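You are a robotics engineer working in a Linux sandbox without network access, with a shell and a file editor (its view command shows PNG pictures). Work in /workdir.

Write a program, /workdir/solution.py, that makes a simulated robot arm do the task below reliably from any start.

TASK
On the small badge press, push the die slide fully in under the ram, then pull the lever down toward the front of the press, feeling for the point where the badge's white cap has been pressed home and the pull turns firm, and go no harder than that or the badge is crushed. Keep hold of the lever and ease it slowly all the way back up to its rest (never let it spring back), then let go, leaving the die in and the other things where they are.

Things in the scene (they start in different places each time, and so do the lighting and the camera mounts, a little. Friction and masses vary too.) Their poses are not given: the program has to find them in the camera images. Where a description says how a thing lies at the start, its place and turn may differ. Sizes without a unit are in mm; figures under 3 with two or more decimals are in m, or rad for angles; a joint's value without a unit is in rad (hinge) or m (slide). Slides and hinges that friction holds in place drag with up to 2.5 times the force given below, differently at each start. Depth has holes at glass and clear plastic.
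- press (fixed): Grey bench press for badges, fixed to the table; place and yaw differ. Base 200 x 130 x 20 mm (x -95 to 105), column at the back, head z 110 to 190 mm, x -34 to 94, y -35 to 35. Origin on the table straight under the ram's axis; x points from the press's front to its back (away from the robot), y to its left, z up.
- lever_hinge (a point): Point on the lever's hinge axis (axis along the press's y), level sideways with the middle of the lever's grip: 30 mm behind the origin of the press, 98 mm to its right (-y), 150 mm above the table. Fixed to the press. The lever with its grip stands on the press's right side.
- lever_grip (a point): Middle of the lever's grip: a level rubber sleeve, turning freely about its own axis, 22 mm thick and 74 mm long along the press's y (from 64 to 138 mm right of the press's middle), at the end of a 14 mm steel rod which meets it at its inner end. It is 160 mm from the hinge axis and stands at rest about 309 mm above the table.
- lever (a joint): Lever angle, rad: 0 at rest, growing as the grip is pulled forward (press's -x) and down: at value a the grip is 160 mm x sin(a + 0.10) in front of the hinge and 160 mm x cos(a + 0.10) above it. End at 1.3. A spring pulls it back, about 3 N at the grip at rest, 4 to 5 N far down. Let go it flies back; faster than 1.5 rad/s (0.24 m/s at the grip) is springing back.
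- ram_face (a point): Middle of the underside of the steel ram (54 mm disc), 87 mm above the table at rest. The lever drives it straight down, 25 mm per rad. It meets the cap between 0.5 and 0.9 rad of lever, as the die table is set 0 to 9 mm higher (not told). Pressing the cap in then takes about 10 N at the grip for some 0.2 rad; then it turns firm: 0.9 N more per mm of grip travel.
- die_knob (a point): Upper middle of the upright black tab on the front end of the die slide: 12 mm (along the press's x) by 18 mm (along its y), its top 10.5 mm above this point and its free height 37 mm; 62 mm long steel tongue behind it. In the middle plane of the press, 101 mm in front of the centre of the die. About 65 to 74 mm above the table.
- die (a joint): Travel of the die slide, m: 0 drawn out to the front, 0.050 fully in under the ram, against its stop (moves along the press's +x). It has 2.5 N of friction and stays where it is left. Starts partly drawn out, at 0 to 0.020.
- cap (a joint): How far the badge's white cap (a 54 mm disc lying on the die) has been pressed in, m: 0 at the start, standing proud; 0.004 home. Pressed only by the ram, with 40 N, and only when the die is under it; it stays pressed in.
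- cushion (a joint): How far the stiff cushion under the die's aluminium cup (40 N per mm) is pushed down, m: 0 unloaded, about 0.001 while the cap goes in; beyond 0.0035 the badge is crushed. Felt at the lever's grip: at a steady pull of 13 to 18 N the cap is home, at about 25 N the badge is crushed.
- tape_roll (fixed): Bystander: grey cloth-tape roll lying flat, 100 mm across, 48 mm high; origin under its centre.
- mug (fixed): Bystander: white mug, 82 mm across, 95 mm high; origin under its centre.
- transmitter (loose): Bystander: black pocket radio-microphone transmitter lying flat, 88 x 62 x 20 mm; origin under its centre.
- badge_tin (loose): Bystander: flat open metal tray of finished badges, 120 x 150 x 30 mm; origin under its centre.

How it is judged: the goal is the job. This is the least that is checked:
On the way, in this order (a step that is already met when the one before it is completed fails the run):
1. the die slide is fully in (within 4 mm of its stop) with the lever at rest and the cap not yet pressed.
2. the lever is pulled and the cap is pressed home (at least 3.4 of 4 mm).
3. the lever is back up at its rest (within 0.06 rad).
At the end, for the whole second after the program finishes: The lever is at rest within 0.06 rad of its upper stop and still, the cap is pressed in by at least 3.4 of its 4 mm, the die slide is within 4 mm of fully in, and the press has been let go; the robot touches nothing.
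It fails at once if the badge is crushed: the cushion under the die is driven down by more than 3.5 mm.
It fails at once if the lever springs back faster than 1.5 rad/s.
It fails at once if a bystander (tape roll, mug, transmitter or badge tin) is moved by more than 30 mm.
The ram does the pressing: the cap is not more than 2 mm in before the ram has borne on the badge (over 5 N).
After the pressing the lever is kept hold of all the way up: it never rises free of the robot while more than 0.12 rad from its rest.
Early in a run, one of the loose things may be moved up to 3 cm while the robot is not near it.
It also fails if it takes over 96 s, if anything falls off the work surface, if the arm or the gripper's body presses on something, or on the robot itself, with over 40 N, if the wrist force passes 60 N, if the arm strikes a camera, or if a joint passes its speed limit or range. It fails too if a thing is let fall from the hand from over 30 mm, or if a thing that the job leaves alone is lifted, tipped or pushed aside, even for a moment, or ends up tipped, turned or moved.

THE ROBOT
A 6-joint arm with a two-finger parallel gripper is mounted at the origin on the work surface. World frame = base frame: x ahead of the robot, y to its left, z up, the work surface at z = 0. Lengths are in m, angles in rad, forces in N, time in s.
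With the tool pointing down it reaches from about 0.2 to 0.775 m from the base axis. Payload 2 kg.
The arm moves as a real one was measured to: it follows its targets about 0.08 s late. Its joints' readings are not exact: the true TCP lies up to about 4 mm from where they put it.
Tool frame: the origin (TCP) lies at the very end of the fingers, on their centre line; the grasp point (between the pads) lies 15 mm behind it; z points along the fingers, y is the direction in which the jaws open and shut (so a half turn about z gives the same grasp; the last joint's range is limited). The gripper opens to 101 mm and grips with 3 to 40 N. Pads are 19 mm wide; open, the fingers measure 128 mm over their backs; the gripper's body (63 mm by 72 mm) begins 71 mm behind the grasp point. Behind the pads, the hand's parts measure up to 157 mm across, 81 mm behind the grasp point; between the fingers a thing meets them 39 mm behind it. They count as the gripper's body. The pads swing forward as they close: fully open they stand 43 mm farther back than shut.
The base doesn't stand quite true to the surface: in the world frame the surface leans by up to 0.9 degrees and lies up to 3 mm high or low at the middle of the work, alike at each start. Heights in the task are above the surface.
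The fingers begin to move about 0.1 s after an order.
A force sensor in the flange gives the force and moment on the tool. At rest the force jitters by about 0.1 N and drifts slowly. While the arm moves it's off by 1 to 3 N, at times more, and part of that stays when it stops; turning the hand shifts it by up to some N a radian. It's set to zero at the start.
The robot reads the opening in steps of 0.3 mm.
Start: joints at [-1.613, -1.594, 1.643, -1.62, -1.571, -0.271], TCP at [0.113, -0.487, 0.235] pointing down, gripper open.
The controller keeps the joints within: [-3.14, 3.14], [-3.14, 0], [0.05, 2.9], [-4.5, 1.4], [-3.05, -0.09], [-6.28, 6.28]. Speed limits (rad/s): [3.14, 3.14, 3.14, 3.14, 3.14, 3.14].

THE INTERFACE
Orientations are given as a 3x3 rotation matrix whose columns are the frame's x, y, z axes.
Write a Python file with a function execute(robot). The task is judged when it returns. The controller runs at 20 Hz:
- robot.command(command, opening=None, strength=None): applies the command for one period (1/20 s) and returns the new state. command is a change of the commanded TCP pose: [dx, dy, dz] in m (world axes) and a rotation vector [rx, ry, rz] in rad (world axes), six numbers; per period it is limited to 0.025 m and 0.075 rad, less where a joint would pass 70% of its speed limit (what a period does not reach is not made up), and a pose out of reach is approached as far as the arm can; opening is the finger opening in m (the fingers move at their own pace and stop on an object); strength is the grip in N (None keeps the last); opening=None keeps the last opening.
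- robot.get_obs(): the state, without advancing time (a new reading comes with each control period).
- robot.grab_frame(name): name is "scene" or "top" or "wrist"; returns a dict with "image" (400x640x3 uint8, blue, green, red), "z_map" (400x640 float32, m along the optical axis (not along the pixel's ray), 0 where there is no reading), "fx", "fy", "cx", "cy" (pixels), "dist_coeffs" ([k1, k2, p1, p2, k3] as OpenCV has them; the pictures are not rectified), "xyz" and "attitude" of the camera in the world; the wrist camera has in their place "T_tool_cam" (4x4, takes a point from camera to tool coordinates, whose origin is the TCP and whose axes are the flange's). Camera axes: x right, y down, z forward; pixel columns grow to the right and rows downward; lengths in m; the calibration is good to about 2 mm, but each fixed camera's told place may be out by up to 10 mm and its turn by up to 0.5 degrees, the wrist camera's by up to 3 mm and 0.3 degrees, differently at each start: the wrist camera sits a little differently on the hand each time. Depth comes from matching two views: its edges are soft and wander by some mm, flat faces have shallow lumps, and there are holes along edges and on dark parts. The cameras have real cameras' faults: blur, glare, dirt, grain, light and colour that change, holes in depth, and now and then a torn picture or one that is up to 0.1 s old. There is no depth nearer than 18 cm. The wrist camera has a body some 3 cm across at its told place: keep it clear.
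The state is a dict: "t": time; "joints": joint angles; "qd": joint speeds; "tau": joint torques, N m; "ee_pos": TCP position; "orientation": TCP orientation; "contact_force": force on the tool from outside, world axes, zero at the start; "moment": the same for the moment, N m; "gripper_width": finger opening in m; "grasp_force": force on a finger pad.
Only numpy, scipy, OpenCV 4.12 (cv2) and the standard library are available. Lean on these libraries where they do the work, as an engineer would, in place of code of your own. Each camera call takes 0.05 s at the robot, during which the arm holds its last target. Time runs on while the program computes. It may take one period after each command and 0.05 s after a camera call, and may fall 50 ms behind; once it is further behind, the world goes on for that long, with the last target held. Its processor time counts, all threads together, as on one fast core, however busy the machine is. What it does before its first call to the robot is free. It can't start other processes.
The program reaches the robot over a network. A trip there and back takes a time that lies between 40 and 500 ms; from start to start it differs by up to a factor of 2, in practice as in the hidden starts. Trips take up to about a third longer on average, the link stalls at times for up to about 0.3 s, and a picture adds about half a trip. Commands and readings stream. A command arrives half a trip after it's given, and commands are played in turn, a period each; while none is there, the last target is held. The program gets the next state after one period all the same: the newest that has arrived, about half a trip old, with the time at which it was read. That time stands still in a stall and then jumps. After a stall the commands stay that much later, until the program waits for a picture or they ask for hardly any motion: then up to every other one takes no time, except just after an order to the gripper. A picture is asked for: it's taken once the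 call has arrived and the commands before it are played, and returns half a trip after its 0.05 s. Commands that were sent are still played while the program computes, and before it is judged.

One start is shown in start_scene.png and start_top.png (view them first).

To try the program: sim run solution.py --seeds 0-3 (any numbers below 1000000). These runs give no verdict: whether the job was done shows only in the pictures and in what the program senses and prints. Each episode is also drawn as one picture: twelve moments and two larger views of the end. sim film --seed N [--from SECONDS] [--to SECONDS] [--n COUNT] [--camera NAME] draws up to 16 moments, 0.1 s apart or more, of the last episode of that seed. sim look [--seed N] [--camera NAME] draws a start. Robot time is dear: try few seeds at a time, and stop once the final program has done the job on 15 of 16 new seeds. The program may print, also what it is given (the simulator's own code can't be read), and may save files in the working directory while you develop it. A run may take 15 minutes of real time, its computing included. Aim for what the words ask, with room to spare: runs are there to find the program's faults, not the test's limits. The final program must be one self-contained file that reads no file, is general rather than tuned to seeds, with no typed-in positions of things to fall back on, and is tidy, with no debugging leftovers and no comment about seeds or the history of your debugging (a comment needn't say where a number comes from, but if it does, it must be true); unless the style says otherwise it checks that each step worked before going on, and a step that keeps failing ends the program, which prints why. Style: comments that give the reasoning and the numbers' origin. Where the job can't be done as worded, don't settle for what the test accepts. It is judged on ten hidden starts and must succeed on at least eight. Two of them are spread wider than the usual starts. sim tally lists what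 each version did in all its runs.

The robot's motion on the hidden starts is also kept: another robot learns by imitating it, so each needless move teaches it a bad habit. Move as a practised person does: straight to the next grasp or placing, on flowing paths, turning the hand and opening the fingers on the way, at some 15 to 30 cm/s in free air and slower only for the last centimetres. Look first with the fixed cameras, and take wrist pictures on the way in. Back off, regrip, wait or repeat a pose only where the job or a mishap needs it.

View /workdir/start_scene.png

View /workdir/start_top.png

```bash
cd /workdir; ls -la; sim --help; sim run --help; sim look --help; sim film --help; nproc; python3 -V
```

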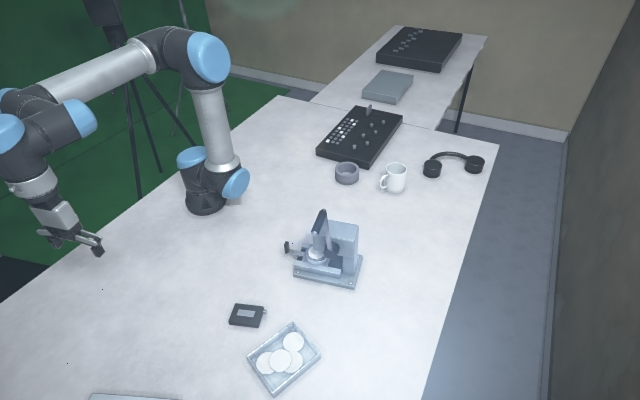

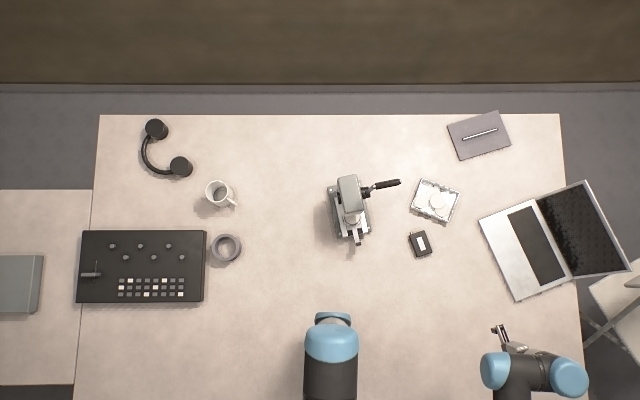

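```text
total 524
drwxr-xr-x  3 agent agent   4096 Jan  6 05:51 .
drwxr-xr-x 23 root  root    4096 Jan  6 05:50 ..
drwxr-xr-x  2 agent agent   4096 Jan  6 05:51 pics
-rw-r--r--  1 agent agent 262276 Jan  1  1970 start_scene.png
-rw-r--r--  1 agent agent 257516 Jan  1  1970 start_top.png
usage: sim [-h] {run,look,film,tally} ...

positional arguments:
  {run,look,film,tally}

options:
  -h, --help            show this help message and exit
usage: sim run [-h] [--seeds SEEDS] [--film] program

positional arguments:
  program

options:
  -h, --help     show this help message and exit
  --seeds SEEDS
  --film
usage: sim look [-h] [--seed SEED] [--camera CAMERA]

options:
  -h, --help       show this help message and exit
  --seed SEED
  --camera CAMERA
usage: sim film [-h] [--seed SEED] [--from START] [--to STOP] [--n N]
                [--camera CAMERA]

options:
  -h, --help       show this help message and exit
  --seed SEED
  --from START
  --to STOP
  --n N
  --camera CAMERA
4
Python 3.13.15
```

```bash
cd /workdir; sim look --seed 1; sim look --seed 2 --camera top;  sim look --seed 1 --camera wrist; ls pics; sim tally; python3 -c "import matplotlib; print(1)"; pip list 2>/dev/null
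```

```text
picture: /workdir/pics/look_1.png
picture: /workdir/pics/look_2.png
picture: /workdir/pics/look_3.png
look_1.png
look_2.png
look_3.png
no runs yet
Traceback (most recent call last):
  File "<string>", line 1, in <module>
    import matplotlib; print(1)
    ^^^^^^^^^^^^^^^^^
ModuleNotFoundError: No module named 'matplotlib'
```

View /workdir/pics/look_1.png

View /workdir/pics/look_2.png

View /workdir/pics/look_3.png

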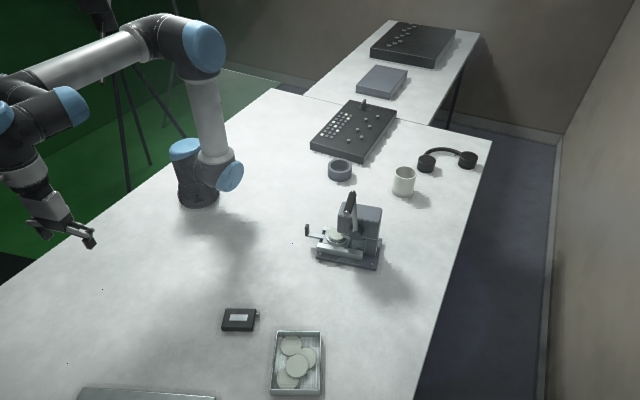

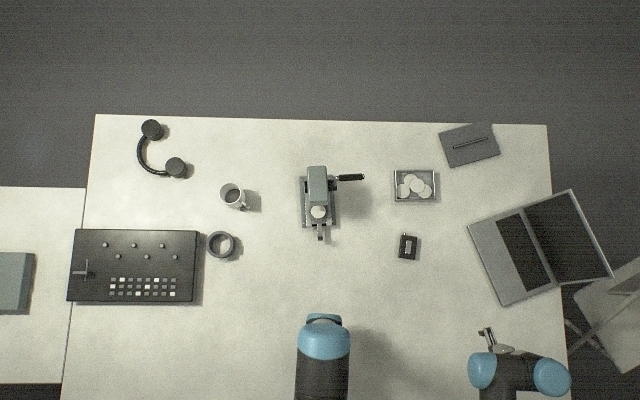

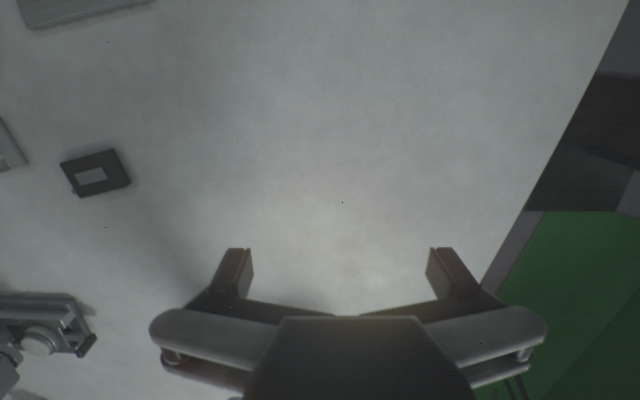

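```bash
cd /workdir; mkdir -p data; cat > probe.py <<'E'
import numpy as np, pickle, time, os
def execute(robot):
    o=robot.get_obs(); d={'obs':o}
    for n in ('top','scene','wrist'):
        d[n]=robot.grab_frame(n); print(n, robot.get_obs()['t'])
    k=len(os.listdir('/workdir/data'))
    pickle.dump(d,open(f'/workdir/data/s{k}_{int(time.time()*1e3)%100000}.pkl','wb'))
    np.set_printoptions(precision=4,suppress=True)
    print(o)
    for n in ('top','scene','wrist'): print({k:v for k,v in d[n].items() if k not in('image','z_map')})
E
sim run probe.py --seeds 0-5; ls data
```

```text
seed 0: ran (1.89 s)
  peaks (forces smoothed over 0.04 s; joint_speed as a share of its limit): {'wrist_N': 0.03, 'joint_speed': 0.0}
  printed:
    top 0.15
    scene 0.35
    wrist 0.5417
    {'t': 0.0, 'joints': array([-1.6133, -1.5939,  1.6434, -1.6203, -1.5708, -0.2713]), 'qd': array([ 0.0014, -0.0003, -0.0019, -0.0005, -0.0007, -0.0003]), 'tau': array([ -0.2583, -21.3256, -22.5337,  -2.4135,  -0.0207,   0.0016]), 'ee_pos': array([ 0.1134, -0.487 ,  0.235 ]), 'orientation': array([[ 0.2268, -0.9739, -0.    ],
           [-0.9739, -0.2268, -0.    ],
           [ 0.    ,  0.    , -1.    ]]), 'contact_force': array([0., 0., 0.]), 'moment': array([-0.0001, -0.0012,  0.0007]), 'grasp_force': 0.0, 'gripper_width': 0.100792}
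    {'fx': 399.1, 'fy': 399.1, 'cx': 322.9, 'cy': 210.5, 'dist_coeffs': array([0.0277, 0.    , 0.    , 0.    , 0.    ]), 'xyz': array([ 0.3124, -0.0043,  1.4932]), 'attitude': array([[-0.0101, -0.9839,  0.1784],
           [-0.9999,  0.0107,  0.0023],
           [-0.0042, -0.1784, -0.984 ]])}
    {'fx': 377.7, 'fy': 377.7, 'cx': 326.7, 'cy': 198.5, 'dist_coeffs': array([0.0532, 0.    , 0.    , 0.    , 0.    ]), 'xyz': array([ 0.9092, -0.7507,  1.0104]), 'attitude': array([[ 0.8937,  0.3177, -0.3168],
           [ 0.4485, -0.6178,  0.6458],
           [ 0.0095, -0.7193, -0.6947]])}
    {'fx': 278.11111111111114, 'fy': 282.05555555555554, 'cx': 319.5, 'cy': 199.5, 'dist_coeffs': array([-0.0428, -0.001 ,  0.    ,  0.    ,  0.    ]), 'T_tool_cam': array([[-0.0013, -0.9045, -0.4265,  0.0973],
           [ 1.    , -0.0014,  0.    , -0.0135],
           [-0.0006, -0.4265,  0.9045, -0.1726],
           [ 0.    ,  0.    ,  0.    ,  1.    ]])}
seed 1: ran (2.12 s)
  peaks (forces smoothed over 0.04 s; joint_speed as a share of its limit): {'wrist_N': 0.03, 'joint_speed': 0.0}
  printed:
    top 0.2
    scene 0.4667
    wrist 0.75
    {'t': 0.0, 'joints': array([-1.6133, -1.5939,  1.6434, -1.6203, -1.5708, -0.2713]), 'qd': array([ 0.0004,  0.0004, -0.0017,  0.    ,  0.002 ,  0.0009]), 'tau': array([ -0.2574, -21.3305, -22.5318,  -2.413 ,  -0.0165,   0.0036]), 'ee_pos': array([ 0.1134, -0.487 ,  0.235 ]), 'orientation': array([[ 0.2268, -0.9739, -0.    ],
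           [-0.9739, -0.2268, -0.    ],
           [ 0.    ,  0.    , -1.    ]]), 'contact_force': array([0., 0., 0.]), 'moment': array([0.0143, 0.0095, 0.0054]), 'grasp_force': 0.0, 'gripper_width': 0.100792}
    {'fx': 399.1, 'fy': 399.1, 'cx': 322.9, 'cy': 210.5, 'dist_coeffs': array([0.0277, 0.    , 0.    , 0.    , 0.    ]), 'xyz': array([0.2898, 0.0077, 1.511 ]), 'attitude': array([[-0.0197, -0.9824,  0.1859],
           [-0.9997,  0.0217,  0.0089],
           [-0.0128, -0.1856, -0.9825]])}
    {'fx': 377.7, 'fy': 377.7, 'cx': 326.7, 'cy': 198.5, 'dist_coeffs': array([0.0532, 0.    , 0.    , 0.    , 0.    ]), 'xyz': array([ 0.914 , -0.7707,  0.9681]), 'attitude': array([[ 0.8956,  0.3093, -0.3198],
           [ 0.4445, -0.5929,  0.6714],
           [ 0.018 , -0.7435, -0.6685]])}
    {'fx': 278.11111111111114, 'fy': 282.05555555555554, 'cx': 319.5, 'cy': 199.5, 'dist_coeffs': array([-0.0428, -0.001 ,  0.    ,  0.    ,  0.    ]), 'T_tool_cam': array([[-0.0013, -0.9045, -0.4265,  0.0973],
           [ 1.    , -0.0014,  0.    , -0.0135],
           [-0.0006, -0.4265,  0.9045, -0.1726],
           [ 0.    ,  0.    ,  0.    ,  1.    ]])}
seed 2: ran (1.84 s)
  peaks (forces smoothed over 0.04 s; joint_speed as a share of its limit): {'wrist_N': 0.02, 'joint_speed': 0.0}
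  printed:
    top 0.1333
    scene 0.3167
    wrist 0.5
    {'t': 0.0, 'joints': array([-1.6133, -1.5939,  1.6434, -1.6203, -1.5708, -0.2713]), 'qd': array([ 0.0002, -0.0005,  0.0004,  0.0006,  0.0013, -0.0014]), 'tau': array([ -0.2582, -21.3339, -22.5338,  -2.4136,  -0.0204,  -0.0026]), 'ee_pos': array([ 0.1134, -0.487 ,  0.235 ]), 'orientation': array([[ 0.2268, -0.9739, -0.    ],
           [-0.9739, -0.2268, -0.    ],
           [ 0.    ,  0.    , -1.    ]]), 'contact_force': array([0., 0., 0.]), 'moment': array([-0.0002,  0.0021,  0.0016]), 'grasp_force': 0.0, 'gripper_width': 0.100792}
    {'fx': 399.1, 'fy': 399.1, 'cx': 322.9, 'cy': 210.5, 'dist_coeffs': array([0.0277, 0.    , 0.    , 0.    , 0.    ]), 'xyz': array([0.3047, 0.0227, 1.5209]), 'attitude': array([[ 0.0136, -0.9828,  0.1842],
           [-0.9997, -0.0167, -0.0153],
           [ 0.0182, -0.1839, -0.9828]])}
    {'fx': 377.7, 'fy': 377.7, 'cx': 326.7, 'cy': 198.5, 'dist_coeffs': array([0.0532, 0.    , 0.    , 0.    , 0.    ]), 'xyz': array([ 0.9274, -0.7412,  0.9924]), 'attitude': array([[ 0.8938,  0.3078, -0.3262],
           [ 0.4484, -0.6249,  0.6391],
           [-0.0071, -0.7174, -0.6966]])}
    {'fx': 278.11111111111114, 'fy': 282.05555555555554, 'cx': 319.5, 'cy': 199.5, 'dist_coeffs': array([-0.0428, -0.001 ,  0.    ,  0.    ,  0.    ]), 'T_tool_cam': array([[-0.0013, -0.9045, -0.4265,  0.0973],
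           [ 1.    , -0.0014,  0.    , -0.0135],
           [-0.0006, -0.4265,  0.9045, -0.1726],
           [ 0.    ,  0.    ,  0.    ,  1.    ]])}
seed 3: ran (1.95 s)
  peaks (forces smoothed over 0.04 s; joint_speed as a share of its limit): {'wrist_N': 0.03, 'joint_speed': 0.0}
  printed:
    top 0.1583
    scene 0.375
    wrist 0.5917
    {'t': 0.0, 'joints': array([-1.6133, -1.5939,  1.6434, -1.6203, -1.5708, -0.2713]), 'qd': array([ 0.    ,  0.0008, -0.0003,  0.0009,  0.0002, -0.001 ]), 'tau': array([ -0.2614, -21.3395, -22.5347,  -2.4094,  -0.0186,  -0.0005]), 'ee_pos': array([ 0.1134, -0.487 ,  0.235 ]), 'orientation': array([[ 0.2268, -0.9739, -0.    ],
           [-0.9739, -0.2268, -0.    ],
           [ 0.    ,  0.    , -1.    ]]), 'contact_force': array([0., 0., 0.]), 'moment': array([-0.0112,  0.0018,  0.0086]), 'grasp_force': 0.0, 'gripper_width': 0.100792}
    {'fx': 399.1, 'fy': 399.1, 'cx': 322.9, 'cy': 210.5, 'dist_coeffs': array([0.0277, 0.    , 0.    , 0.    , 0.    ]), 'xyz': array([0.3172, 0.0061, 1.521 ]), 'attitude': array([[ 0.0234, -0.9875,  0.1561],
           [-0.9997, -0.0219,  0.0111],
           [-0.0075, -0.1563, -0.9877]])}
    {'fx': 377.7, 'fy': 377.7, 'cx': 326.7, 'cy': 198.5, 'dist_coeffs': array([0.0532, 0.    , 0.    , 0.    , 0.    ]), 'xyz': array([ 0.9279, -0.7558,  0.9939]), 'attitude': array([[ 0.8894,  0.3224, -0.324 ],
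           [ 0.457 , -0.6177,  0.64  ],
           [ 0.0062, -0.7173, -0.6967]])}
    {'fx': 278.11111111111114, 'fy': 282.05555555555554, 'cx': 319.5, 'cy': 199.5, 'dist_coeffs': array([-0.0428, -0.001 ,  0.    ,  0.    ,  0.    ]), 'T_tool_cam': array([[-0.0013, -0.9045, -0.4265,  0.0973],
           [ 1.    , -0.0014,  0.    , -0.0135],
           [-0.0006, -0.4265,  0.9045, -0.1726],
           [ 0.    ,  0.    ,  0.    ,  1.    ]])}
seed 4: ran (1.87 s)
  peaks (forces smoothed over 0.04 s; joint_speed as a share of its limit): {'wrist_N': 0.02, 'joint_speed': 0.0}
  printed:
    top 0.1417
    scene 0.3333
    wrist 0.525
    {'t': 0.0, 'joints': array([-1.6133, -1.5939,  1.6434, -1.6203, -1.5708, -0.2713]), 'qd': array([ 0.0005,  0.0005, -0.0009, -0.0005, -0.0002,  0.    ]), 'tau': array([ -0.2589, -21.3368, -22.5347,  -2.4121,  -0.0237,  -0.002 ]), 'ee_pos': array([ 0.1134, -0.487 ,  0.235 ]), 'orientation': array([[ 0.2268, -0.9739, -0.    ],
           [-0.9739, -0.2268, -0.    ],
           [ 0.    ,  0.    , -1.    ]]), 'contact_force': array([0., 0., 0.]), 'moment': array([ 0.002 , -0.0037,  0.0174]), 'grasp_force': 0.0, 'gripper_width': 0.100792}
    {'fx': 399.1, 'fy': 399.1, 'cx': 322.9, 'cy': 210.5, 'dist_coeffs': array([0.0277, 0.    , 0.    , 0.    , 0.    ]), 'xyz': array([ 0.2917, -0.006 ,  1.5126]), 'attitude': array([[ 0.0093, -0.9823,  0.1869],
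           [-0.9998, -0.006 ,  0.0183],
           [-0.0169, -0.187 , -0.9822]])}
    {'fx': 377.7, 'fy': 377.7, 'cx': 326.7, 'cy': 198.5, 'dist_coeffs': array([0.0532, 0.    , 0.    , 0.    , 0.    ]), 'xyz': array([ 0.925 , -0.7319,  0.997 ]), 'attitude': array([[ 0.883 ,  0.3187, -0.3446],
           [ 0.4693, -0.6023,  0.6457],
           [-0.0017, -0.7319, -0.6814]])}
    {'fx': 278.11111111111114, 'fy': 282.05555555555554, 'cx': 319.5, 'cy': 199.5, 'dist_coeffs': array([-0.0428, -0.001 ,  0.    ,  0.    ,  0.    ]), 'T_tool_cam': array([[-0.0013, -0.9045, -0.4265,  0.0973],
           [ 1.    , -0.0014,  0.    , -0.0135],
           [-0.0006, -0.4265,  0.9045, -0.1726],
           [ 0.    ,  0.    ,  0.    ,  1.    ]])}
seed 5: ran (1.87 s)
  peaks (forces smoothed over 0.04 s; joint_speed as a share of its limit): {'wrist_N': 0.02, 'joint_speed': 0.0}
  printed:
    top 0.1417
    scene 0.3333
    wrist 0.5333
    {'t': 0.0, 'joints': array([-1.6133, -1.5939,  1.6434, -1.6203, -1.5708, -0.2713]), 'qd': array([ 0.0011,  0.0016, -0.0011, -0.0012,  0.0009, -0.0003]), 'tau': array([ -0.2585, -21.3438, -22.5385,  -2.4104,  -0.0248,   0.0018]), 'ee_pos': array([ 0.1134, -0.487 ,  0.235 ]), 'orientation': array([[ 0.2268, -0.9739, -0.    ],
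           [-0.9739, -0.2268, -0.    ],
           [ 0.    ,  0.    , -1.    ]]), 'contact_force': array([0., 0., 0.]), 'moment': array([-0.0168, -0.0059, -0.0014]), 'grasp_force': 0.0, 'gripper_width': 0.100792}
    {'fx': 399.1, 'fy': 399.1, 'cx': 322.9, 'cy': 210.5, 'dist_coeffs': array([0.0277, 0.    , 0.    , 0.    , 0.    ]), 'xyz': array([0.3019, 0.0183, 1.5016]), 'attitude': array([[-0.0188, -0.9843,  0.1757],
           [-0.9998,  0.017 , -0.012 ],
           [ 0.0088, -0.1759, -0.9844]])}
    {'fx': 377.7, 'fy': 377.7, 'cx': 326.7, 'cy': 198.5, 'dist_coeffs': array([0.0532, 0.    , 0.    , 0.    , 0.    ]), 'xyz': array([ 0.9175, -0.7603,  0.9946]), 'attitude': array([[ 0.893 ,  0.3233, -0.313 ],
           [ 0.4494, -0.6066,  0.6558],
           [ 0.0222, -0.7263, -0.687 ]])}
    {'fx': 278.11111111111114, 'fy': 282.05555555555554, 'cx': 319.5, 'cy': 199.5, 'dist_coeffs': array([-0.0428, -0.001 ,  0.    ,  0.    ,  0.    ]), 'T_tool_cam': array([[-0.0013, -0.9045, -0.4265,  0.0973],
           [ 1.    , -0.0014,  0.    , -0.0135],
           [-0.0006, -0.4265,  0.9045, -0.1726],
           [ 0.    ,  0.    ,  0.    ,  1.    ]])}
6 run
s0_1883.pkl
s1_2203.pkl
s2_3021.pkl
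s3_3162.pkl
s4_8965.pkl
s5_8988.pkl
```

```bash
cd /workdir; cat > util.py <<'E'
import numpy as np, cv2, pickle, glob
np.set_printoptions(precision=4,suppress=True,linewidth=160)
def cloud(f,T=None):
    K=np.array([[f['fx'],0,f['cx']],[0,f['fy'],f['cy']],[0,0,1]])
    u,v=np.meshgrid(np.arange(640.),np.arange(400.))
    r=cv2.undistortPoints(np.stack([u,v],-1).reshape(-1,1,2),K,np.array(f['dist_coeffs'])).reshape(400,640,2)
    z=f['z_map']; P=np.dstack([r[...,0]*z,r[...,1]*z,z])
    if T is None: R,t=f['attitude'],f['xyz']
    else: R,t=T[:3,:3],T[:3,3]
    return P@R.T+t, z>0
def proj(f,p,T=None):
    if T is None: R,t=f['attitude'],f['xyz']
    else: R,t=T[:3,:3],T[:3,3]
    K=np.array([[f['fx'],0,f['cx']],[0,f['fy'],f['cy']],[0,0,1]])
    q=(np.atleast_2d(p)-t)@R
    return cv2.projectPoints(q,np.zeros(3),np.zeros(3),K,np.array(f['dist_coeffs']))[0].reshape(-1,2)
def hm(P,ok,hi=.32):
    c=cv2.applyColorMap(np.clip(P[...,2]/hi*255,0,255).astype('u1'),cv2.COLORMAP_TURBO); c[~ok]=255; return c
E
cat > v.py <<'E'
from util import *
rows=[]
for fn in sorted(glob.glob('data/s*'))[:4]:
    d=pickle.load(open(fn,'rb')); r=[]
    for n in('top','scene'):
        f=d[n];P,ok=cloud(f);u,v=proj(f,[.55,-.03,.12])[0].astype(int)
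        for im in(f['image'],hm(P,ok)): r.append(cv2.resize(im[v-60:v+60,u-70:u+70],None,fx=3,fy=3,interpolation=cv2.INTER_NEAREST))
    rows.append(np.hstack(r))
cv2.imwrite('o.png',np.vstack(rows))
E
python3 v.py
```

View /workdir/o.png

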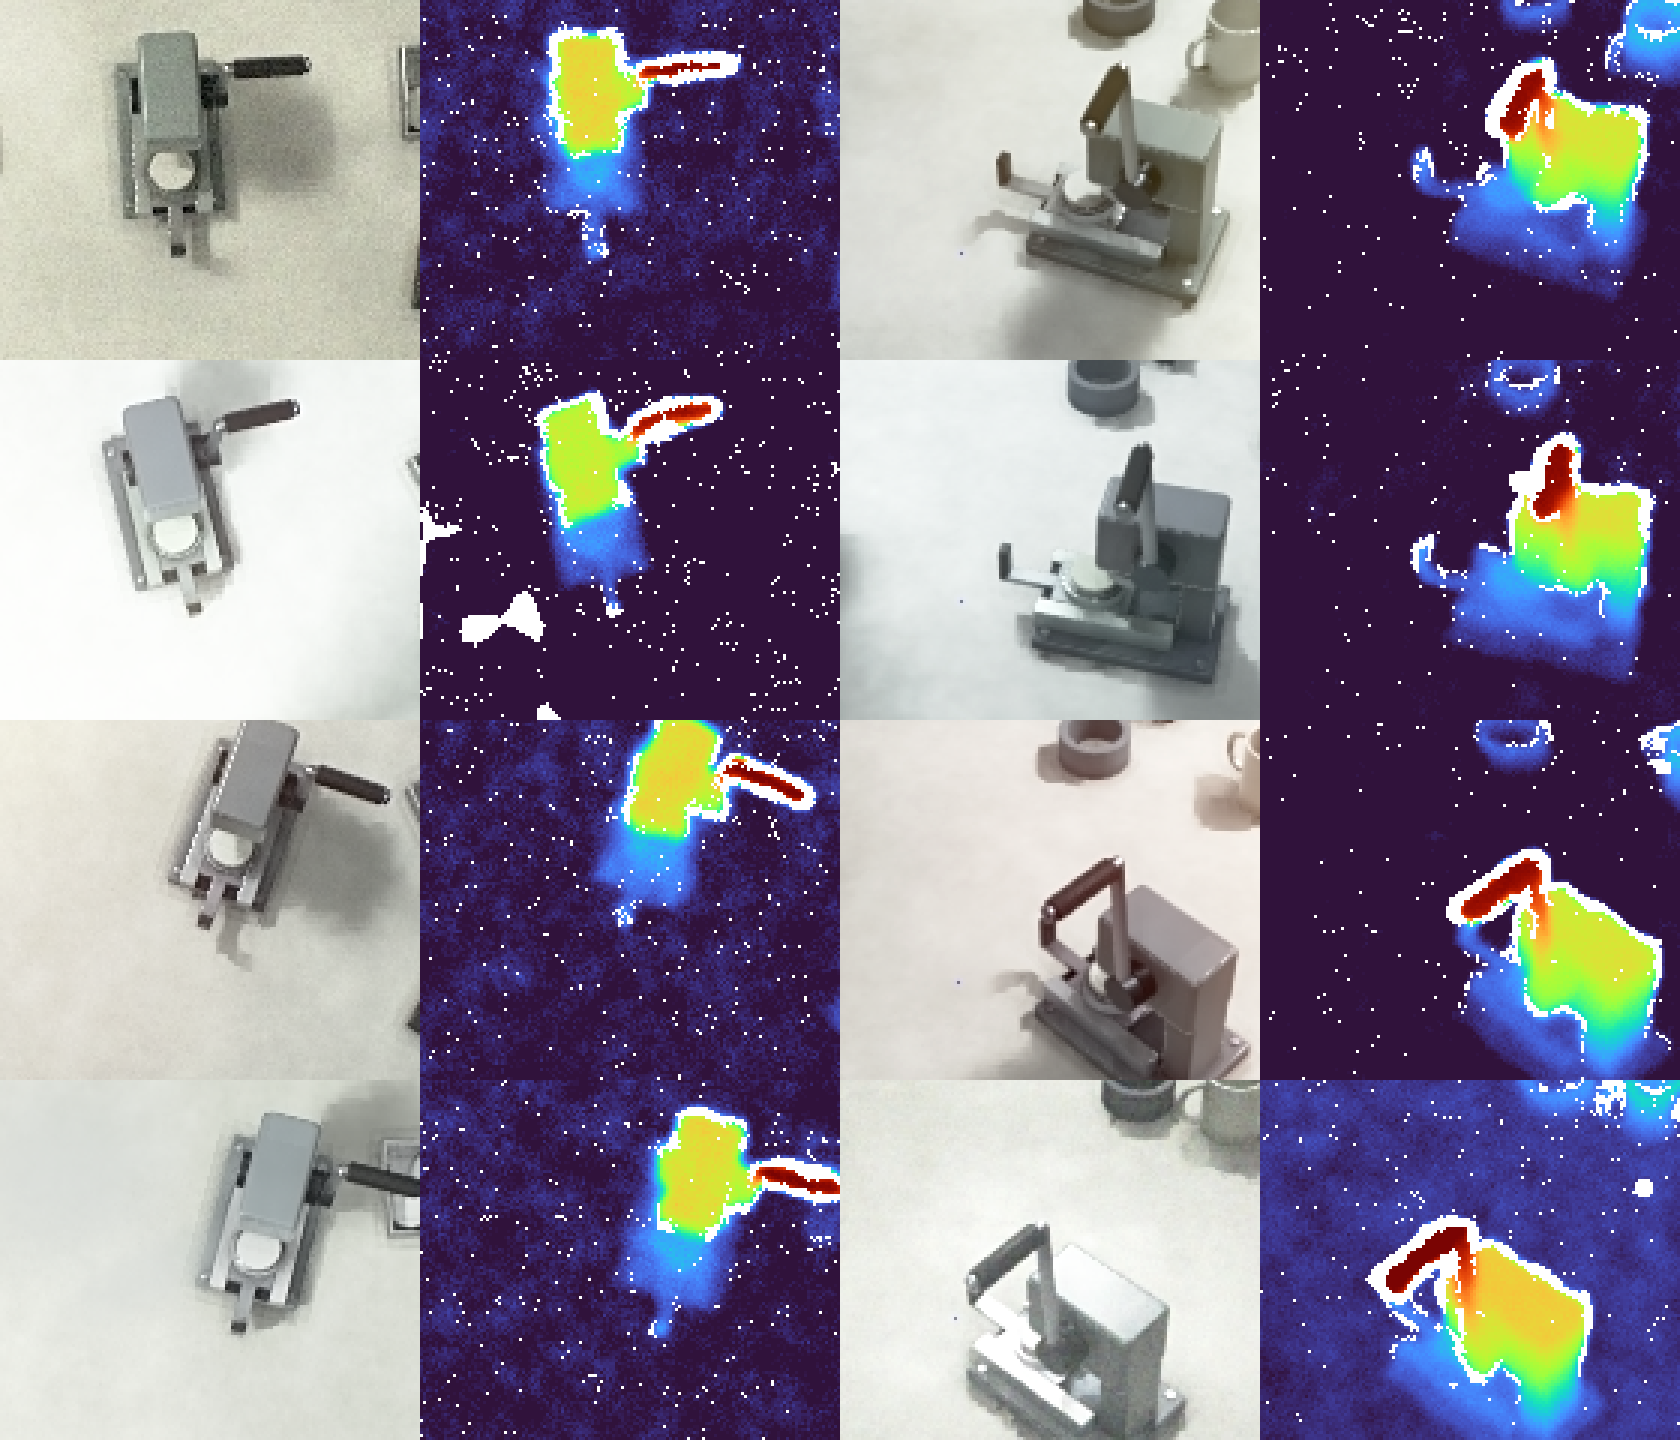

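```bash
cd /workdir; cat > solution.py <<'E'
"""Badge press: push the die in, pull the lever until it turns firm, ease it back, let go."""
import cv2
import numpy as np
from scipy.interpolate import BSpline
from scipy.optimize import least_squares
from scipy.spatial.transform import Rotation, Slerp

DT = 0.05

HEAD = np.array([[-0.034, -0.035, 0.110], [0.094, 0.035, 0.190]])
BASE = np.array([[-0.095, -0.065, 0.0], [0.105, 0.065, 0.020]])
HINGE = np.array([0.030, -0.101, 0.150])
LEVER = 0.160
REST_LEAN = 0.10
SLEEVE_RADIUS, SLEEVE_HALF = 0.011, 0.037


class Failure(Exception):
    """A step did not work; the text says why."""


def radial(angle):
    return np.array([-np.sin(angle + REST_LEAN), 0.0, np.cos(angle + REST_LEAN)])


def tangent(angle):
    return np.array([-np.cos(angle + REST_LEAN), 0.0, -np.sin(angle + REST_LEAN)])


GRIP = HINGE + LEVER * radial(0.0)


class Frame:
    def __init__(self, rotation, origin):
        self.R, self.origin = np.asarray(rotation), np.asarray(origin)

    def to_world(self, points):
        return np.asarray(points) @ self.R.T + self.origin

    def to_local(self, points):
        return (np.asarray(points) - self.origin) @ self.R

    def moved(self, shift, yaw):
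        return Frame(self.R @ Rotation.from_euler("z", yaw).as_matrix(), self.to_world(shift))


def point_cloud(picture, camera, step):
    depth = picture["z_map"][::step, ::step]
    rows, cols = np.nonzero(depth > 0)
    if len(rows) == 0:
        return np.empty((0, 3))
    matrix = np.array([[picture["fx"], 0, picture["cx"]], [0, picture["fy"], picture["cy"]], [0, 0, 1]])
    pixels = np.column_stack([cols, rows])[:, None] * float(step)
    rays = cv2.undistortPoints(pixels, matrix, np.asarray(picture["dist_coeffs"], float))[:, 0]
    return camera.to_world(np.column_stack([rays, np.ones(len(rays))]) * depth[rows, cols, None])


def fit_table(points):
    points = points[np.abs(points[:, 2]) < 0.06]
    if len(points) < 300:
        return None
    points = points[::1 + len(points) // 4000]
    design = np.column_stack([points[:, :2], np.ones(len(points))])
    plane = np.array([0.0, 0.0, np.median(points[:, 2])])
    for band in (0.020, 0.012, 0.007, 0.005):
        near = np.abs(design @ plane - points[:, 2]) < band
        plane = np.linalg.lstsq(design[near], points[near, 2], rcond=None)[0]
    return Frame(Rotation.from_rotvec([plane[1], -plane[0], 0]).as_matrix(), [0, 0, plane[2]])


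def box_distance(points, box):
    gap = np.abs(points - box.mean(0)) - (box[1] - box[0]) / 2
    return np.linalg.norm(np.maximum(gap, 0), axis=1) + np.minimum(gap.max(1), 0)


def sleeve_distance(points):
    offset = points - GRIP
    gap = np.column_stack([np.hypot(offset[:, 0], offset[:, 2]) - SLEEVE_RADIUS, np.abs(offset[:, 1]) - SLEEVE_HALF])
    return np.linalg.norm(np.maximum(gap, 0), axis=1) + np.minimum(gap.max(1), 0)


def find_press(picture):
    points = point_cloud(picture, Frame(picture["attitude"], picture["xyz"]), 1)
    points = points[(points[:, 0] > 0.2) & (points[:, 0] < 0.95) & (np.abs(points[:, 1]) < 0.55)]
    table = fit_table(points)
    if table is None:
        return None
    points = table.to_local(points)
    top = points[np.abs(points[:, 2] - HEAD[1, 2]) < 0.02, :2]
    high = points[np.abs(points[:, 2] - GRIP[2]) < 0.035, :2]
    cell = 0.005
    cells = np.floor((top + 1.0) / cell).astype(int)
    grid = np.zeros((400, 400), np.uint8)
    grid[cells[:, 0], cells[:, 1]] = 1
    count, labels = cv2.connectedComponents(cv2.morphologyEx(grid, cv2.MORPH_CLOSE, np.ones((3, 3), np.uint8)))
    best, best_score = None, 0.5
    for label in range(1, count):
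        blob = top[labels[cells[:, 0], cells[:, 1]] == label]
        if not 100 < len(blob) < 2500:
            continue
        centre = np.median(blob, axis=0)
        grip = high[np.abs(np.linalg.norm(high - centre, axis=1) - 0.105) < 0.04]
        if len(grip) < 5:
            continue
        toward = np.median(grip, axis=0) - centre
        model = GRIP[:2] - HEAD.mean(0)[:2]
        yaw = np.arctan2(toward[1], toward[0]) - np.arctan2(model[1], model[0])
        press = table.moved([*centre, 0], yaw).moved([-HEAD[:, 0].mean(), 0, 0], 0)
        local = press.to_local(table.to_world(np.column_stack([blob, np.full(len(blob), HEAD[1, 2])])))
        score = np.mean(box_distance(local, HEAD) < 0.01)
        if score > best_score:
            best, best_score = press, score
    if best is None:
        return None
    yaw = np.arctan2(best.R[1, 0], best.R[0, 0])
    return Frame(np.eye(3), np.zeros(3)).moved([*best.origin[:2], 0], yaw)
E
cat > v.py <<'E'
from util import *
import solution as S,time
from scipy.spatial.transform import Rotation as Ro
from scipy.optimize import least_squares
for fn in sorted(glob.glob('data/s*')):
    d=pickle.load(open(fn,'rb'))
    for n in('top','scene'):
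        t=time.time();p=S.find_press(d[n]); print(fn,n,None if p is None else (p.origin,np.degrees(np.arctan2(p.R[1,0],p.R[0,0])).round(1)),round(time.time()-t,3))
E
python3 v.py
cat > kin.py <<'E'
from util import *
from scipy.spatial.transform import Rotation as Ro
from scipy.optimize import least_squares
def fk(q):
    T=np.diag([-1.,-1,1,1]);Ts=[]
    for qi,d,a,al in zip(q,[.1625,0,0,.1333,.0997,.0996+.2334],[0,-.425,-.3922,0,0,0],[np.pi/2,0,0,np.pi/2,-np.pi/2,0]):
        c,s,ca,sa=np.cos(qi),np.sin(qi),np.cos(al),np.sin(al)
        T=T@np.array([[c,-s*ca,s*sa,a*c],[s,c*ca,-c*sa,a*s],[0,sa,ca,d],[0,0,0,1]]);Ts.append(T)
    return Ts
if __name__=='__main__':
  q0=np.array([-1.6133,-1.5939,1.6434,-1.6203,-1.5708,-0.2713]);print(fk(q0)[-1])
  for px in(.48,.55,.65):
   for yaw in(-25,25):
    for tilt in(10,20,30):
     s=''
     for p in([-.2,0,.06],[-.125,-.1,.19]):
      Rp=Ro.from_euler('z',yaw,degrees=True).as_matrix();t=np.radians(tilt)
      z=np.array([np.sin(t),0,-np.cos(t)]);x=np.array([0,-1,0]);R=Rp@np.c_[x,np.cross(z,x),z];P=Rp@p+[px,0,0]
      r=least_squares(lambda q:np.r_[fk(q)[-1][:3,3]-P,.3*(fk(q)[-1][:3,2]-R[:,2])],[-.3,-1.7,2.2,-2.1,-1.57,0]);s+=f'{r.x[:5].round(2)} {r.cost:.0e}  '
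     print(px,yaw,tilt,s)
E
python3 kin.py
```

```text
data/s0_1883.pkl top (array([0.6177, 0.0183, 0.    ]), np.float64(6.6)) 0.098
data/s0_1883.pkl scene (array([0.6248, 0.0194, 0.    ]), np.float64(-6.0)) 0.058
data/s1_2203.pkl top (array([0.6118, 0.0185, 0.    ]), np.float64(16.5)) 0.051
data/s1_2203.pkl scene (array([ 0.6405, -0.0124,  0.    ]), np.float64(5.7)) 0.05
data/s2_3021.pkl top (array([ 0.6577, -0.0662,  0.    ]), np.float64(-11.6)) 0.052
data/s2_3021.pkl scene (array([ 0.6734, -0.0722,  0.    ]), np.float64(-25.4)) 0.057
data/s3_3162.pkl top (array([ 0.6132, -0.0982,  0.    ]), np.float64(-16.1)) 0.056
data/s3_3162.pkl scene (array([ 0.6131, -0.1155,  0.    ]), np.float64(-20.2)) 0.056
data/s4_8965.pkl top (array([0.5731, 0.0352, 0.    ]), np.float64(-3.0)) 0.057
data/s4_8965.pkl scene (array([0.5875, 0.0269, 0.    ]), np.float64(-12.8)) 0.045
data/s5_8988.pkl top (array([0.6312, 0.0042, 0.    ]), np.float64(-19.2)) 0.05
data/s5_8988.pkl scene (array([ 0.6462, -0.0098,  0.    ]), np.float64(-28.0)) 0.052
[[-0.9739 -0.2268 -0.      0.1127]
 [-0.2268  0.9739 -0.     -0.4868]
 [ 0.     -0.     -1.      0.235 ]
 [ 0.      0.      0.      1.    ]]
0.48 -25 10 [-0.1  -2.13  2.53 -2.13 -1.63] 6e-16  [-0.56 -2.21  2.22 -1.75 -1.55] 5e-15  
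0.48 -25 20 [-0.   -2.22  2.64 -2.31 -1.71] 6e-16  [-0.6  -2.38  2.35 -1.88 -1.52] 4e-15  
0.48 -25 30 [ 0.14 -2.25  2.75 -2.53 -1.85] 2e-16  [-0.67 -2.59  2.48 -1.97 -1.45] 2e-15  
0.48 25 10 [-0.93 -2.16  2.5  -1.95 -1.4 ] 3e-15  [-0.79 -1.85  2.   -1.78 -1.41] 9e-16  
0.48 25 20 [-1.2  -2.3   2.57 -1.82 -1.22] 4e-15  [-0.94 -1.93  2.1  -1.81 -1.23] 3e-15  
0.48 25 30 [-1.48 -2.4   2.61 -1.59 -1.08] 2e-14  [-1.1  -2.    2.19 -1.78 -1.05] 1e-15  
0.55 -25 10 [-0.08 -1.89  2.41 -2.25 -1.63] 2e-15  [-0.44 -1.99  2.12 -1.87 -1.57] 2e-15  
0.55 -25 20 [-0.   -1.95  2.53 -2.47 -1.72] 1e-15  [-0.44 -2.12  2.26 -2.06 -1.57] 3e-15  
0.55 -25 30 [ 0.1  -1.95  2.65 -2.74 -1.83] 2e-15  [-0.44 -2.25  2.42 -2.26 -1.57] 2e-15  
0.55 25 10 [-0.74 -1.91  2.39 -2.12 -1.41] 7e-16  [-0.67 -1.68  1.87 -1.84 -1.41] 2e-15  
0.55 25 20 [-0.93 -2.01  2.49 -2.12 -1.23] 1e-15  [-0.79 -1.76  1.99 -1.92 -1.24] 2e-15  
0.55 25 30 [-1.14 -2.11  2.58 -2.04 -1.05] 4e-17  [-0.92 -1.83  2.1  -1.97 -1.06] 2e-16  
0.65 -25 10 [-0.06 -1.61  2.19 -2.31 -1.63] 2e-15  [-0.34 -1.71  1.92 -1.96 -1.59] 3e-15  
0.65 -25 20 [-0.   -1.66  2.33 -2.56 -1.72] 1e-17  [-0.32 -1.82  2.09 -2.19 -1.61] 2e-15  
0.65 -25 30 [ 0.07 -1.65  2.45 -2.84 -1.81] 2e-15  [-0.3  -1.9   2.25 -2.45 -1.64] 8e-17  
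0.65 25 10 [-0.57 -1.62  2.18 -2.22 -1.42] 2e-15  [-0.55 -1.45  1.64 -1.86 -1.43] 4e-15  
0.65 25 20 [-0.7  -1.7   2.31 -2.34 -1.26] 1e-17  [-0.65 -1.53  1.79 -2.   -1.26] 8e-18  
0.65 25 30 [-0.84 -1.75  2.43 -2.43 -1.07] 2e-16  [-0.75 -1.59  1.93 -2.13 -1.09] 9e-16
```

```bash
cd /workdir; cat >> solution.py <<'E'


TILT = np.radians(20)
FINGERS = np.array([np.sin(TILT), 0.0, -np.cos(TILT)])
HAND = np.column_stack([[0, -1, 0], np.cross(FINGERS, [0, -1, 0]), FINGERS])


class Arm:
    def __init__(self, robot):
        self.robot = robot
        self.state = robot.get_obs()
        self.position = np.array(self.state["ee_pos"], float)
        self.attitude = Rotation.from_matrix(self.state["orientation"])

    def step(self, position=None, attitude=None, opening=None, strength=None):
        position = self.position if position is None else np.array(position, float)
        attitude = self.attitude if attitude is None else attitude
        turn = (attitude * self.attitude.inv()).as_rotvec()
        self.state = self.robot.command(np.r_[position - self.position, turn], opening, strength)
        self.position, self.attitude = position, attitude
        return self.state

    def glide(self, corners, attitude=None, speed=0.28, end_speed=0.0, opening=None, accel=0.6):
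        control = np.vstack([self.position, corners])
        degree = min(3, len(control) - 1)
        knots = np.r_[np.zeros(degree), np.linspace(0, 1, len(control) - degree + 1), np.ones(degree)]
        path = BSpline(knots, control, degree)(np.linspace(0, 1, 200))
        along = np.r_[0, np.cumsum(np.linalg.norm(np.diff(path, axis=0), axis=1))]
        pace = np.minimum(speed, np.sqrt(np.minimum(2 * accel * along, 2 * accel * (along[-1] - along) + end_speed ** 2)))
        times = np.r_[0, np.cumsum(2 * np.diff(along) / (pace[1:] + pace[:-1]))]
        turning = Slerp([0, 1], Rotation.concatenate([self.attitude, self.attitude if attitude is None else attitude]))
        for t in np.linspace(0, times[-1], int(np.ceil(times[-1] / DT)) + 1)[1:]:
            share = np.interp(t, times, along) / along[-1]
            self.step([np.interp(t, times, axis) for axis in path.T], turning(share), opening)
            opening = None
E
cat > probe.py <<'E'
import sys; sys.path.insert(0,'/workdir')
E
cat > tail.py <<'E'

import pickle,os,time
def execute(robot):
    arm=Arm(robot); d={}
    d['top']=robot.grab_frame('top'); p=find_press(d['top']); d['coarse']=(p.R,p.origin)
    att=Rotation.from_matrix(p.R@HAND); d['w']=[]
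    for pts,op in (([[-.21,-.07,.17]],0.0),([[-.14,-.09,.30],[-.06,-.101,.385]],0.06)):
        arm.glide(p.to_world(pts),att,opening=op)
        L=[]
        for i in range(8):
            s=arm.step(); L.append(np.r_[s['t'],1e3*(s['ee_pos']-arm.position),s['contact_force'],s['gripper_width']])
        print(np.round(L,3))
        f=robot.grab_frame('wrist'); d['w'].append((f,robot.get_obs()))
    pickle.dump(d,open(f'/workdir/data/w{len(os.listdir("/workdir/data"))}.pkl','wb'))
E
cat solution.py tail.py > probe.py; sim run probe.py --seeds 0-2
cat > v.py <<'E'
from util import *
rows=[]
for fn in sorted(glob.glob('data/w*'))[:2]:
    d=pickle.load(open(fn,'rb'))
    for f,o in d['w']:
        T=np.eye(4);T[:3,:3]=o['orientation'];T[:3,3]=o['ee_pos'];P,ok=cloud(f,T@f['T_tool_cam'])
        rows.append(np.hstack([f['image'],hm(P,ok)]))
cv2.imwrite('o.png',np.vstack(rows))
E
python3 v.py
```

View /workdir/o.png

```text
seed 0: ran (6.36 s)
  peaks (forces smoothed over 0.04 s; joint_speed as a share of its limit): {'wrist_N': 0.76, 'joint_speed': 0.37}
  printed:
    [[ 2.400e+00 -3.545e+00 -4.707e+00  8.250e-01  2.269e+00 -4.200e-02
      -3.070e-01 -0.000e+00]
     [ 2.450e+00 -1.809e+00 -2.255e+00  3.610e-01  2.077e+00 -4.000e-02
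       3.000e-01 -0.000e+00]
     [ 2.500e+00 -7.160e-01 -7.800e-01  1.090e-01  2.190e+00 -9.770e-01
       2.100e-02 -0.000e+00]
     [ 2.550e+00 -2.100e-01 -1.120e-01 -5.000e-03  2.284e+00 -1.196e+00
       1.990e-01 -0.000e+00]
     [ 2.608e+00 -3.600e-02  6.100e-02 -2.100e-02  2.622e+00 -1.251e+00
       3.590e-01 -0.000e+00]
     [ 2.650e+00 -6.000e-03  6.100e-02 -1.900e-02  2.705e+00 -1.199e+00
       3.110e-01 -0.000e+00]
     [ 2.700e+00  5.000e-03  3.600e-02 -8.000e-03  2.467e+00 -1.028e+00
       3.420e-01 -0.000e+00]
     [ 2.758e+00  9.000e-03  2.000e-02 -1.000e-03  2.346e+00 -1.169e+00
       2.960e-01 -0.000e+00]]
    [[ 4.45  -3.58   1.544 -4.267  2.955 -0.932  0.299  0.06 ]
     [ 4.508 -1.423  0.584 -1.766  2.504 -1.489  0.801  0.06 ]
     [ 4.558 -0.439  0.152 -0.618  2.629 -0.553  0.537  0.06 ]
     [ 4.6   -0.117  0.022 -0.187  2.258 -0.783  0.55   0.06 ]
     [ 4.65   0.007 -0.022 -0.069  1.908 -0.754  0.372  0.06 ]
     [ 4.7    0.026 -0.013 -0.03   1.516 -0.659  0.475  0.06 ]
     [ 4.758  0.013 -0.008 -0.019  1.688 -0.941  0.114  0.06 ]
     [ 4.8    0.012  0.005 -0.015  1.846 -0.784  0.236  0.06 ]]
seed 1: ran (6.64 s)
  peaks (forces smoothed over 0.04 s; joint_speed as a share of its limit): {'wrist_N': 0.71, 'joint_speed': 0.28}
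  printed:
    [[ 2.508e+00 -6.996e+00 -8.306e+00  1.438e+00 -9.650e-01  1.586e+00
       3.140e-01 -0.000e+00]
     [ 2.550e+00 -4.418e+00 -5.171e+00  8.840e-01 -1.760e-01  9.600e-01
      -7.500e-02 -0.000e+00]
     [ 2.600e+00 -2.310e+00 -2.577e+00  4.140e-01 -6.520e-01  8.820e-01
      -2.220e-01 -0.000e+00]
     [ 2.650e+00 -9.840e-01 -1.001e+00  1.430e-01 -4.400e-01  7.150e-01
       7.450e-01 -0.000e+00]
     [ 2.692e+00 -3.820e-01 -2.860e-01  7.200e-02 -6.580e-01  3.280e-01
       2.310e-01 -0.000e+00]
     [ 2.758e+00 -7.000e-02  2.600e-02 -6.000e-03 -1.062e+00  1.220e-01
       2.130e-01 -0.000e+00]
     [ 2.800e+00 -1.900e-02  4.400e-02 -9.000e-03 -1.016e+00  3.300e-01
       1.200e-02 -0.000e+00]
     [ 2.850e+00  0.000e+00  3.100e-02 -5.000e-03 -7.460e-01  3.490e-01
       2.230e-01 -0.000e+00]]
    [[ 4.633e+00 -6.937e+00 -1.105e+00 -7.566e+00  8.520e-01  3.320e-01
       6.850e-01  6.000e-02]
     [ 4.683e+00 -3.868e+00 -6.400e-01 -4.238e+00 -1.050e-01  1.970e-01
       1.860e-01  6.000e-02]
     [ 4.733e+00 -1.786e+00 -3.210e-01 -2.010e+00 -2.600e-02  3.660e-01
       7.290e-01  6.000e-02]
     [ 4.792e+00 -4.940e-01 -9.600e-02 -5.320e-01 -4.380e-01  4.840e-01
       1.028e+00  6.000e-02]
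     [ 4.833e+00 -1.160e-01 -3.500e-02 -1.800e-01 -3.350e-01  4.200e-01
       8.800e-01  6.000e-02]
     [ 4.883e+00  8.000e-03 -6.000e-03 -6.400e-02 -4.350e-01  1.140e-01
       4.120e-01  6.000e-02]
     [ 4.925e+00  3.800e-02 -6.000e-03 -3.200e-02 -5.540e-01  2.230e-01
       6.470e-01  6.000e-02]
     [ 4.983e+00  1.700e-02  1.500e-02 -2.200e-02 -7.820e-01 -4.280e-01
       7.700e-01  6.000e-02]]
seed 2: ran (6.44 s)
  peaks (forces smoothed over 0.04 s; joint_speed as a share of its limit): {'wrist_N': 0.71, 'joint_speed': 0.28}
  printed:
    [[ 2.533e+00 -2.912e+00 -3.760e+00  5.740e-01 -1.130e-01  5.270e-01
      -1.760e-01 -0.000e+00]
     [ 2.575e+00 -1.642e+00 -2.001e+00  2.820e-01 -1.870e-01  7.000e-02
       7.950e-01 -0.000e+00]
     [ 2.633e+00 -5.220e-01 -5.150e-01  5.200e-02  2.680e-01 -9.760e-01
       3.850e-01 -0.000e+00]
     [ 2.683e+00 -1.640e-01 -5.100e-02 -2.000e-02 -6.390e-01 -6.090e-01
       6.090e-01 -0.000e+00]
     [ 2.725e+00 -5.900e-02  3.900e-02  9.000e-03  1.610e-01 -8.040e-01
       7.120e-01 -0.000e+00]
     [ 2.783e+00 -8.000e-03  4.700e-02  1.300e-02 -7.000e-02 -9.900e-01
       6.470e-01 -0.000e+00]
     [ 2.833e+00 -1.000e-03  3.600e-02  2.000e-03 -2.070e-01 -7.980e-01
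       7.650e-01 -0.000e+00]
     [ 2.883e+00 -3.000e-03  1.500e-02 -0.000e+00 -2.040e-01 -6.520e-01
       7.850e-01 -0.000e+00]]
    [[ 4.567e+00 -3.106e+00  2.000e-02 -3.398e+00  7.200e-01  3.600e-02
       7.320e-01  6.000e-02]
     [ 4.617e+00 -1.322e+00 -2.400e-02 -1.506e+00  4.460e-01 -7.700e-01
       8.660e-01  6.000e-02]
     [ 4.667e+00 -3.990e-01 -1.600e-02 -4.310e-01  1.110e-01 -5.250e-01
       6.610e-01  6.000e-02]
     [ 4.717e+00 -6.200e-02 -1.900e-02 -1.300e-01  2.420e-01 -9.060e-01
       4.470e-01  6.000e-02]
     [ 4.767e+00  2.500e-02 -1.400e-02 -4.800e-02 -1.080e-01 -4.030e-01
       1.560e-01  6.000e-02]
     [ 4.817e+00  2.000e-02 -1.000e-03 -3.300e-02  8.300e-02 -5.460e-01
       7.100e-02  6.000e-02]
     [ 4.867e+00  1.100e-02  8.000e-03 -2.100e-02  6.900e-02 -6.440e-01
       3.700e-02  6.000e-02]
     [ 4.917e+00  6.000e-03  6.000e-03 -1.100e-02  1.910e-01 -6.840e-01
       1.200e-01  6.000e-02]]
seed 0 drawn, picture: /workdir/pics/film_9_0.png
seed 1 drawn, picture: /workdir/pics/film_9_1.png
seed 2 drawn, picture: /workdir/pics/film_9_2.png
3 run
```

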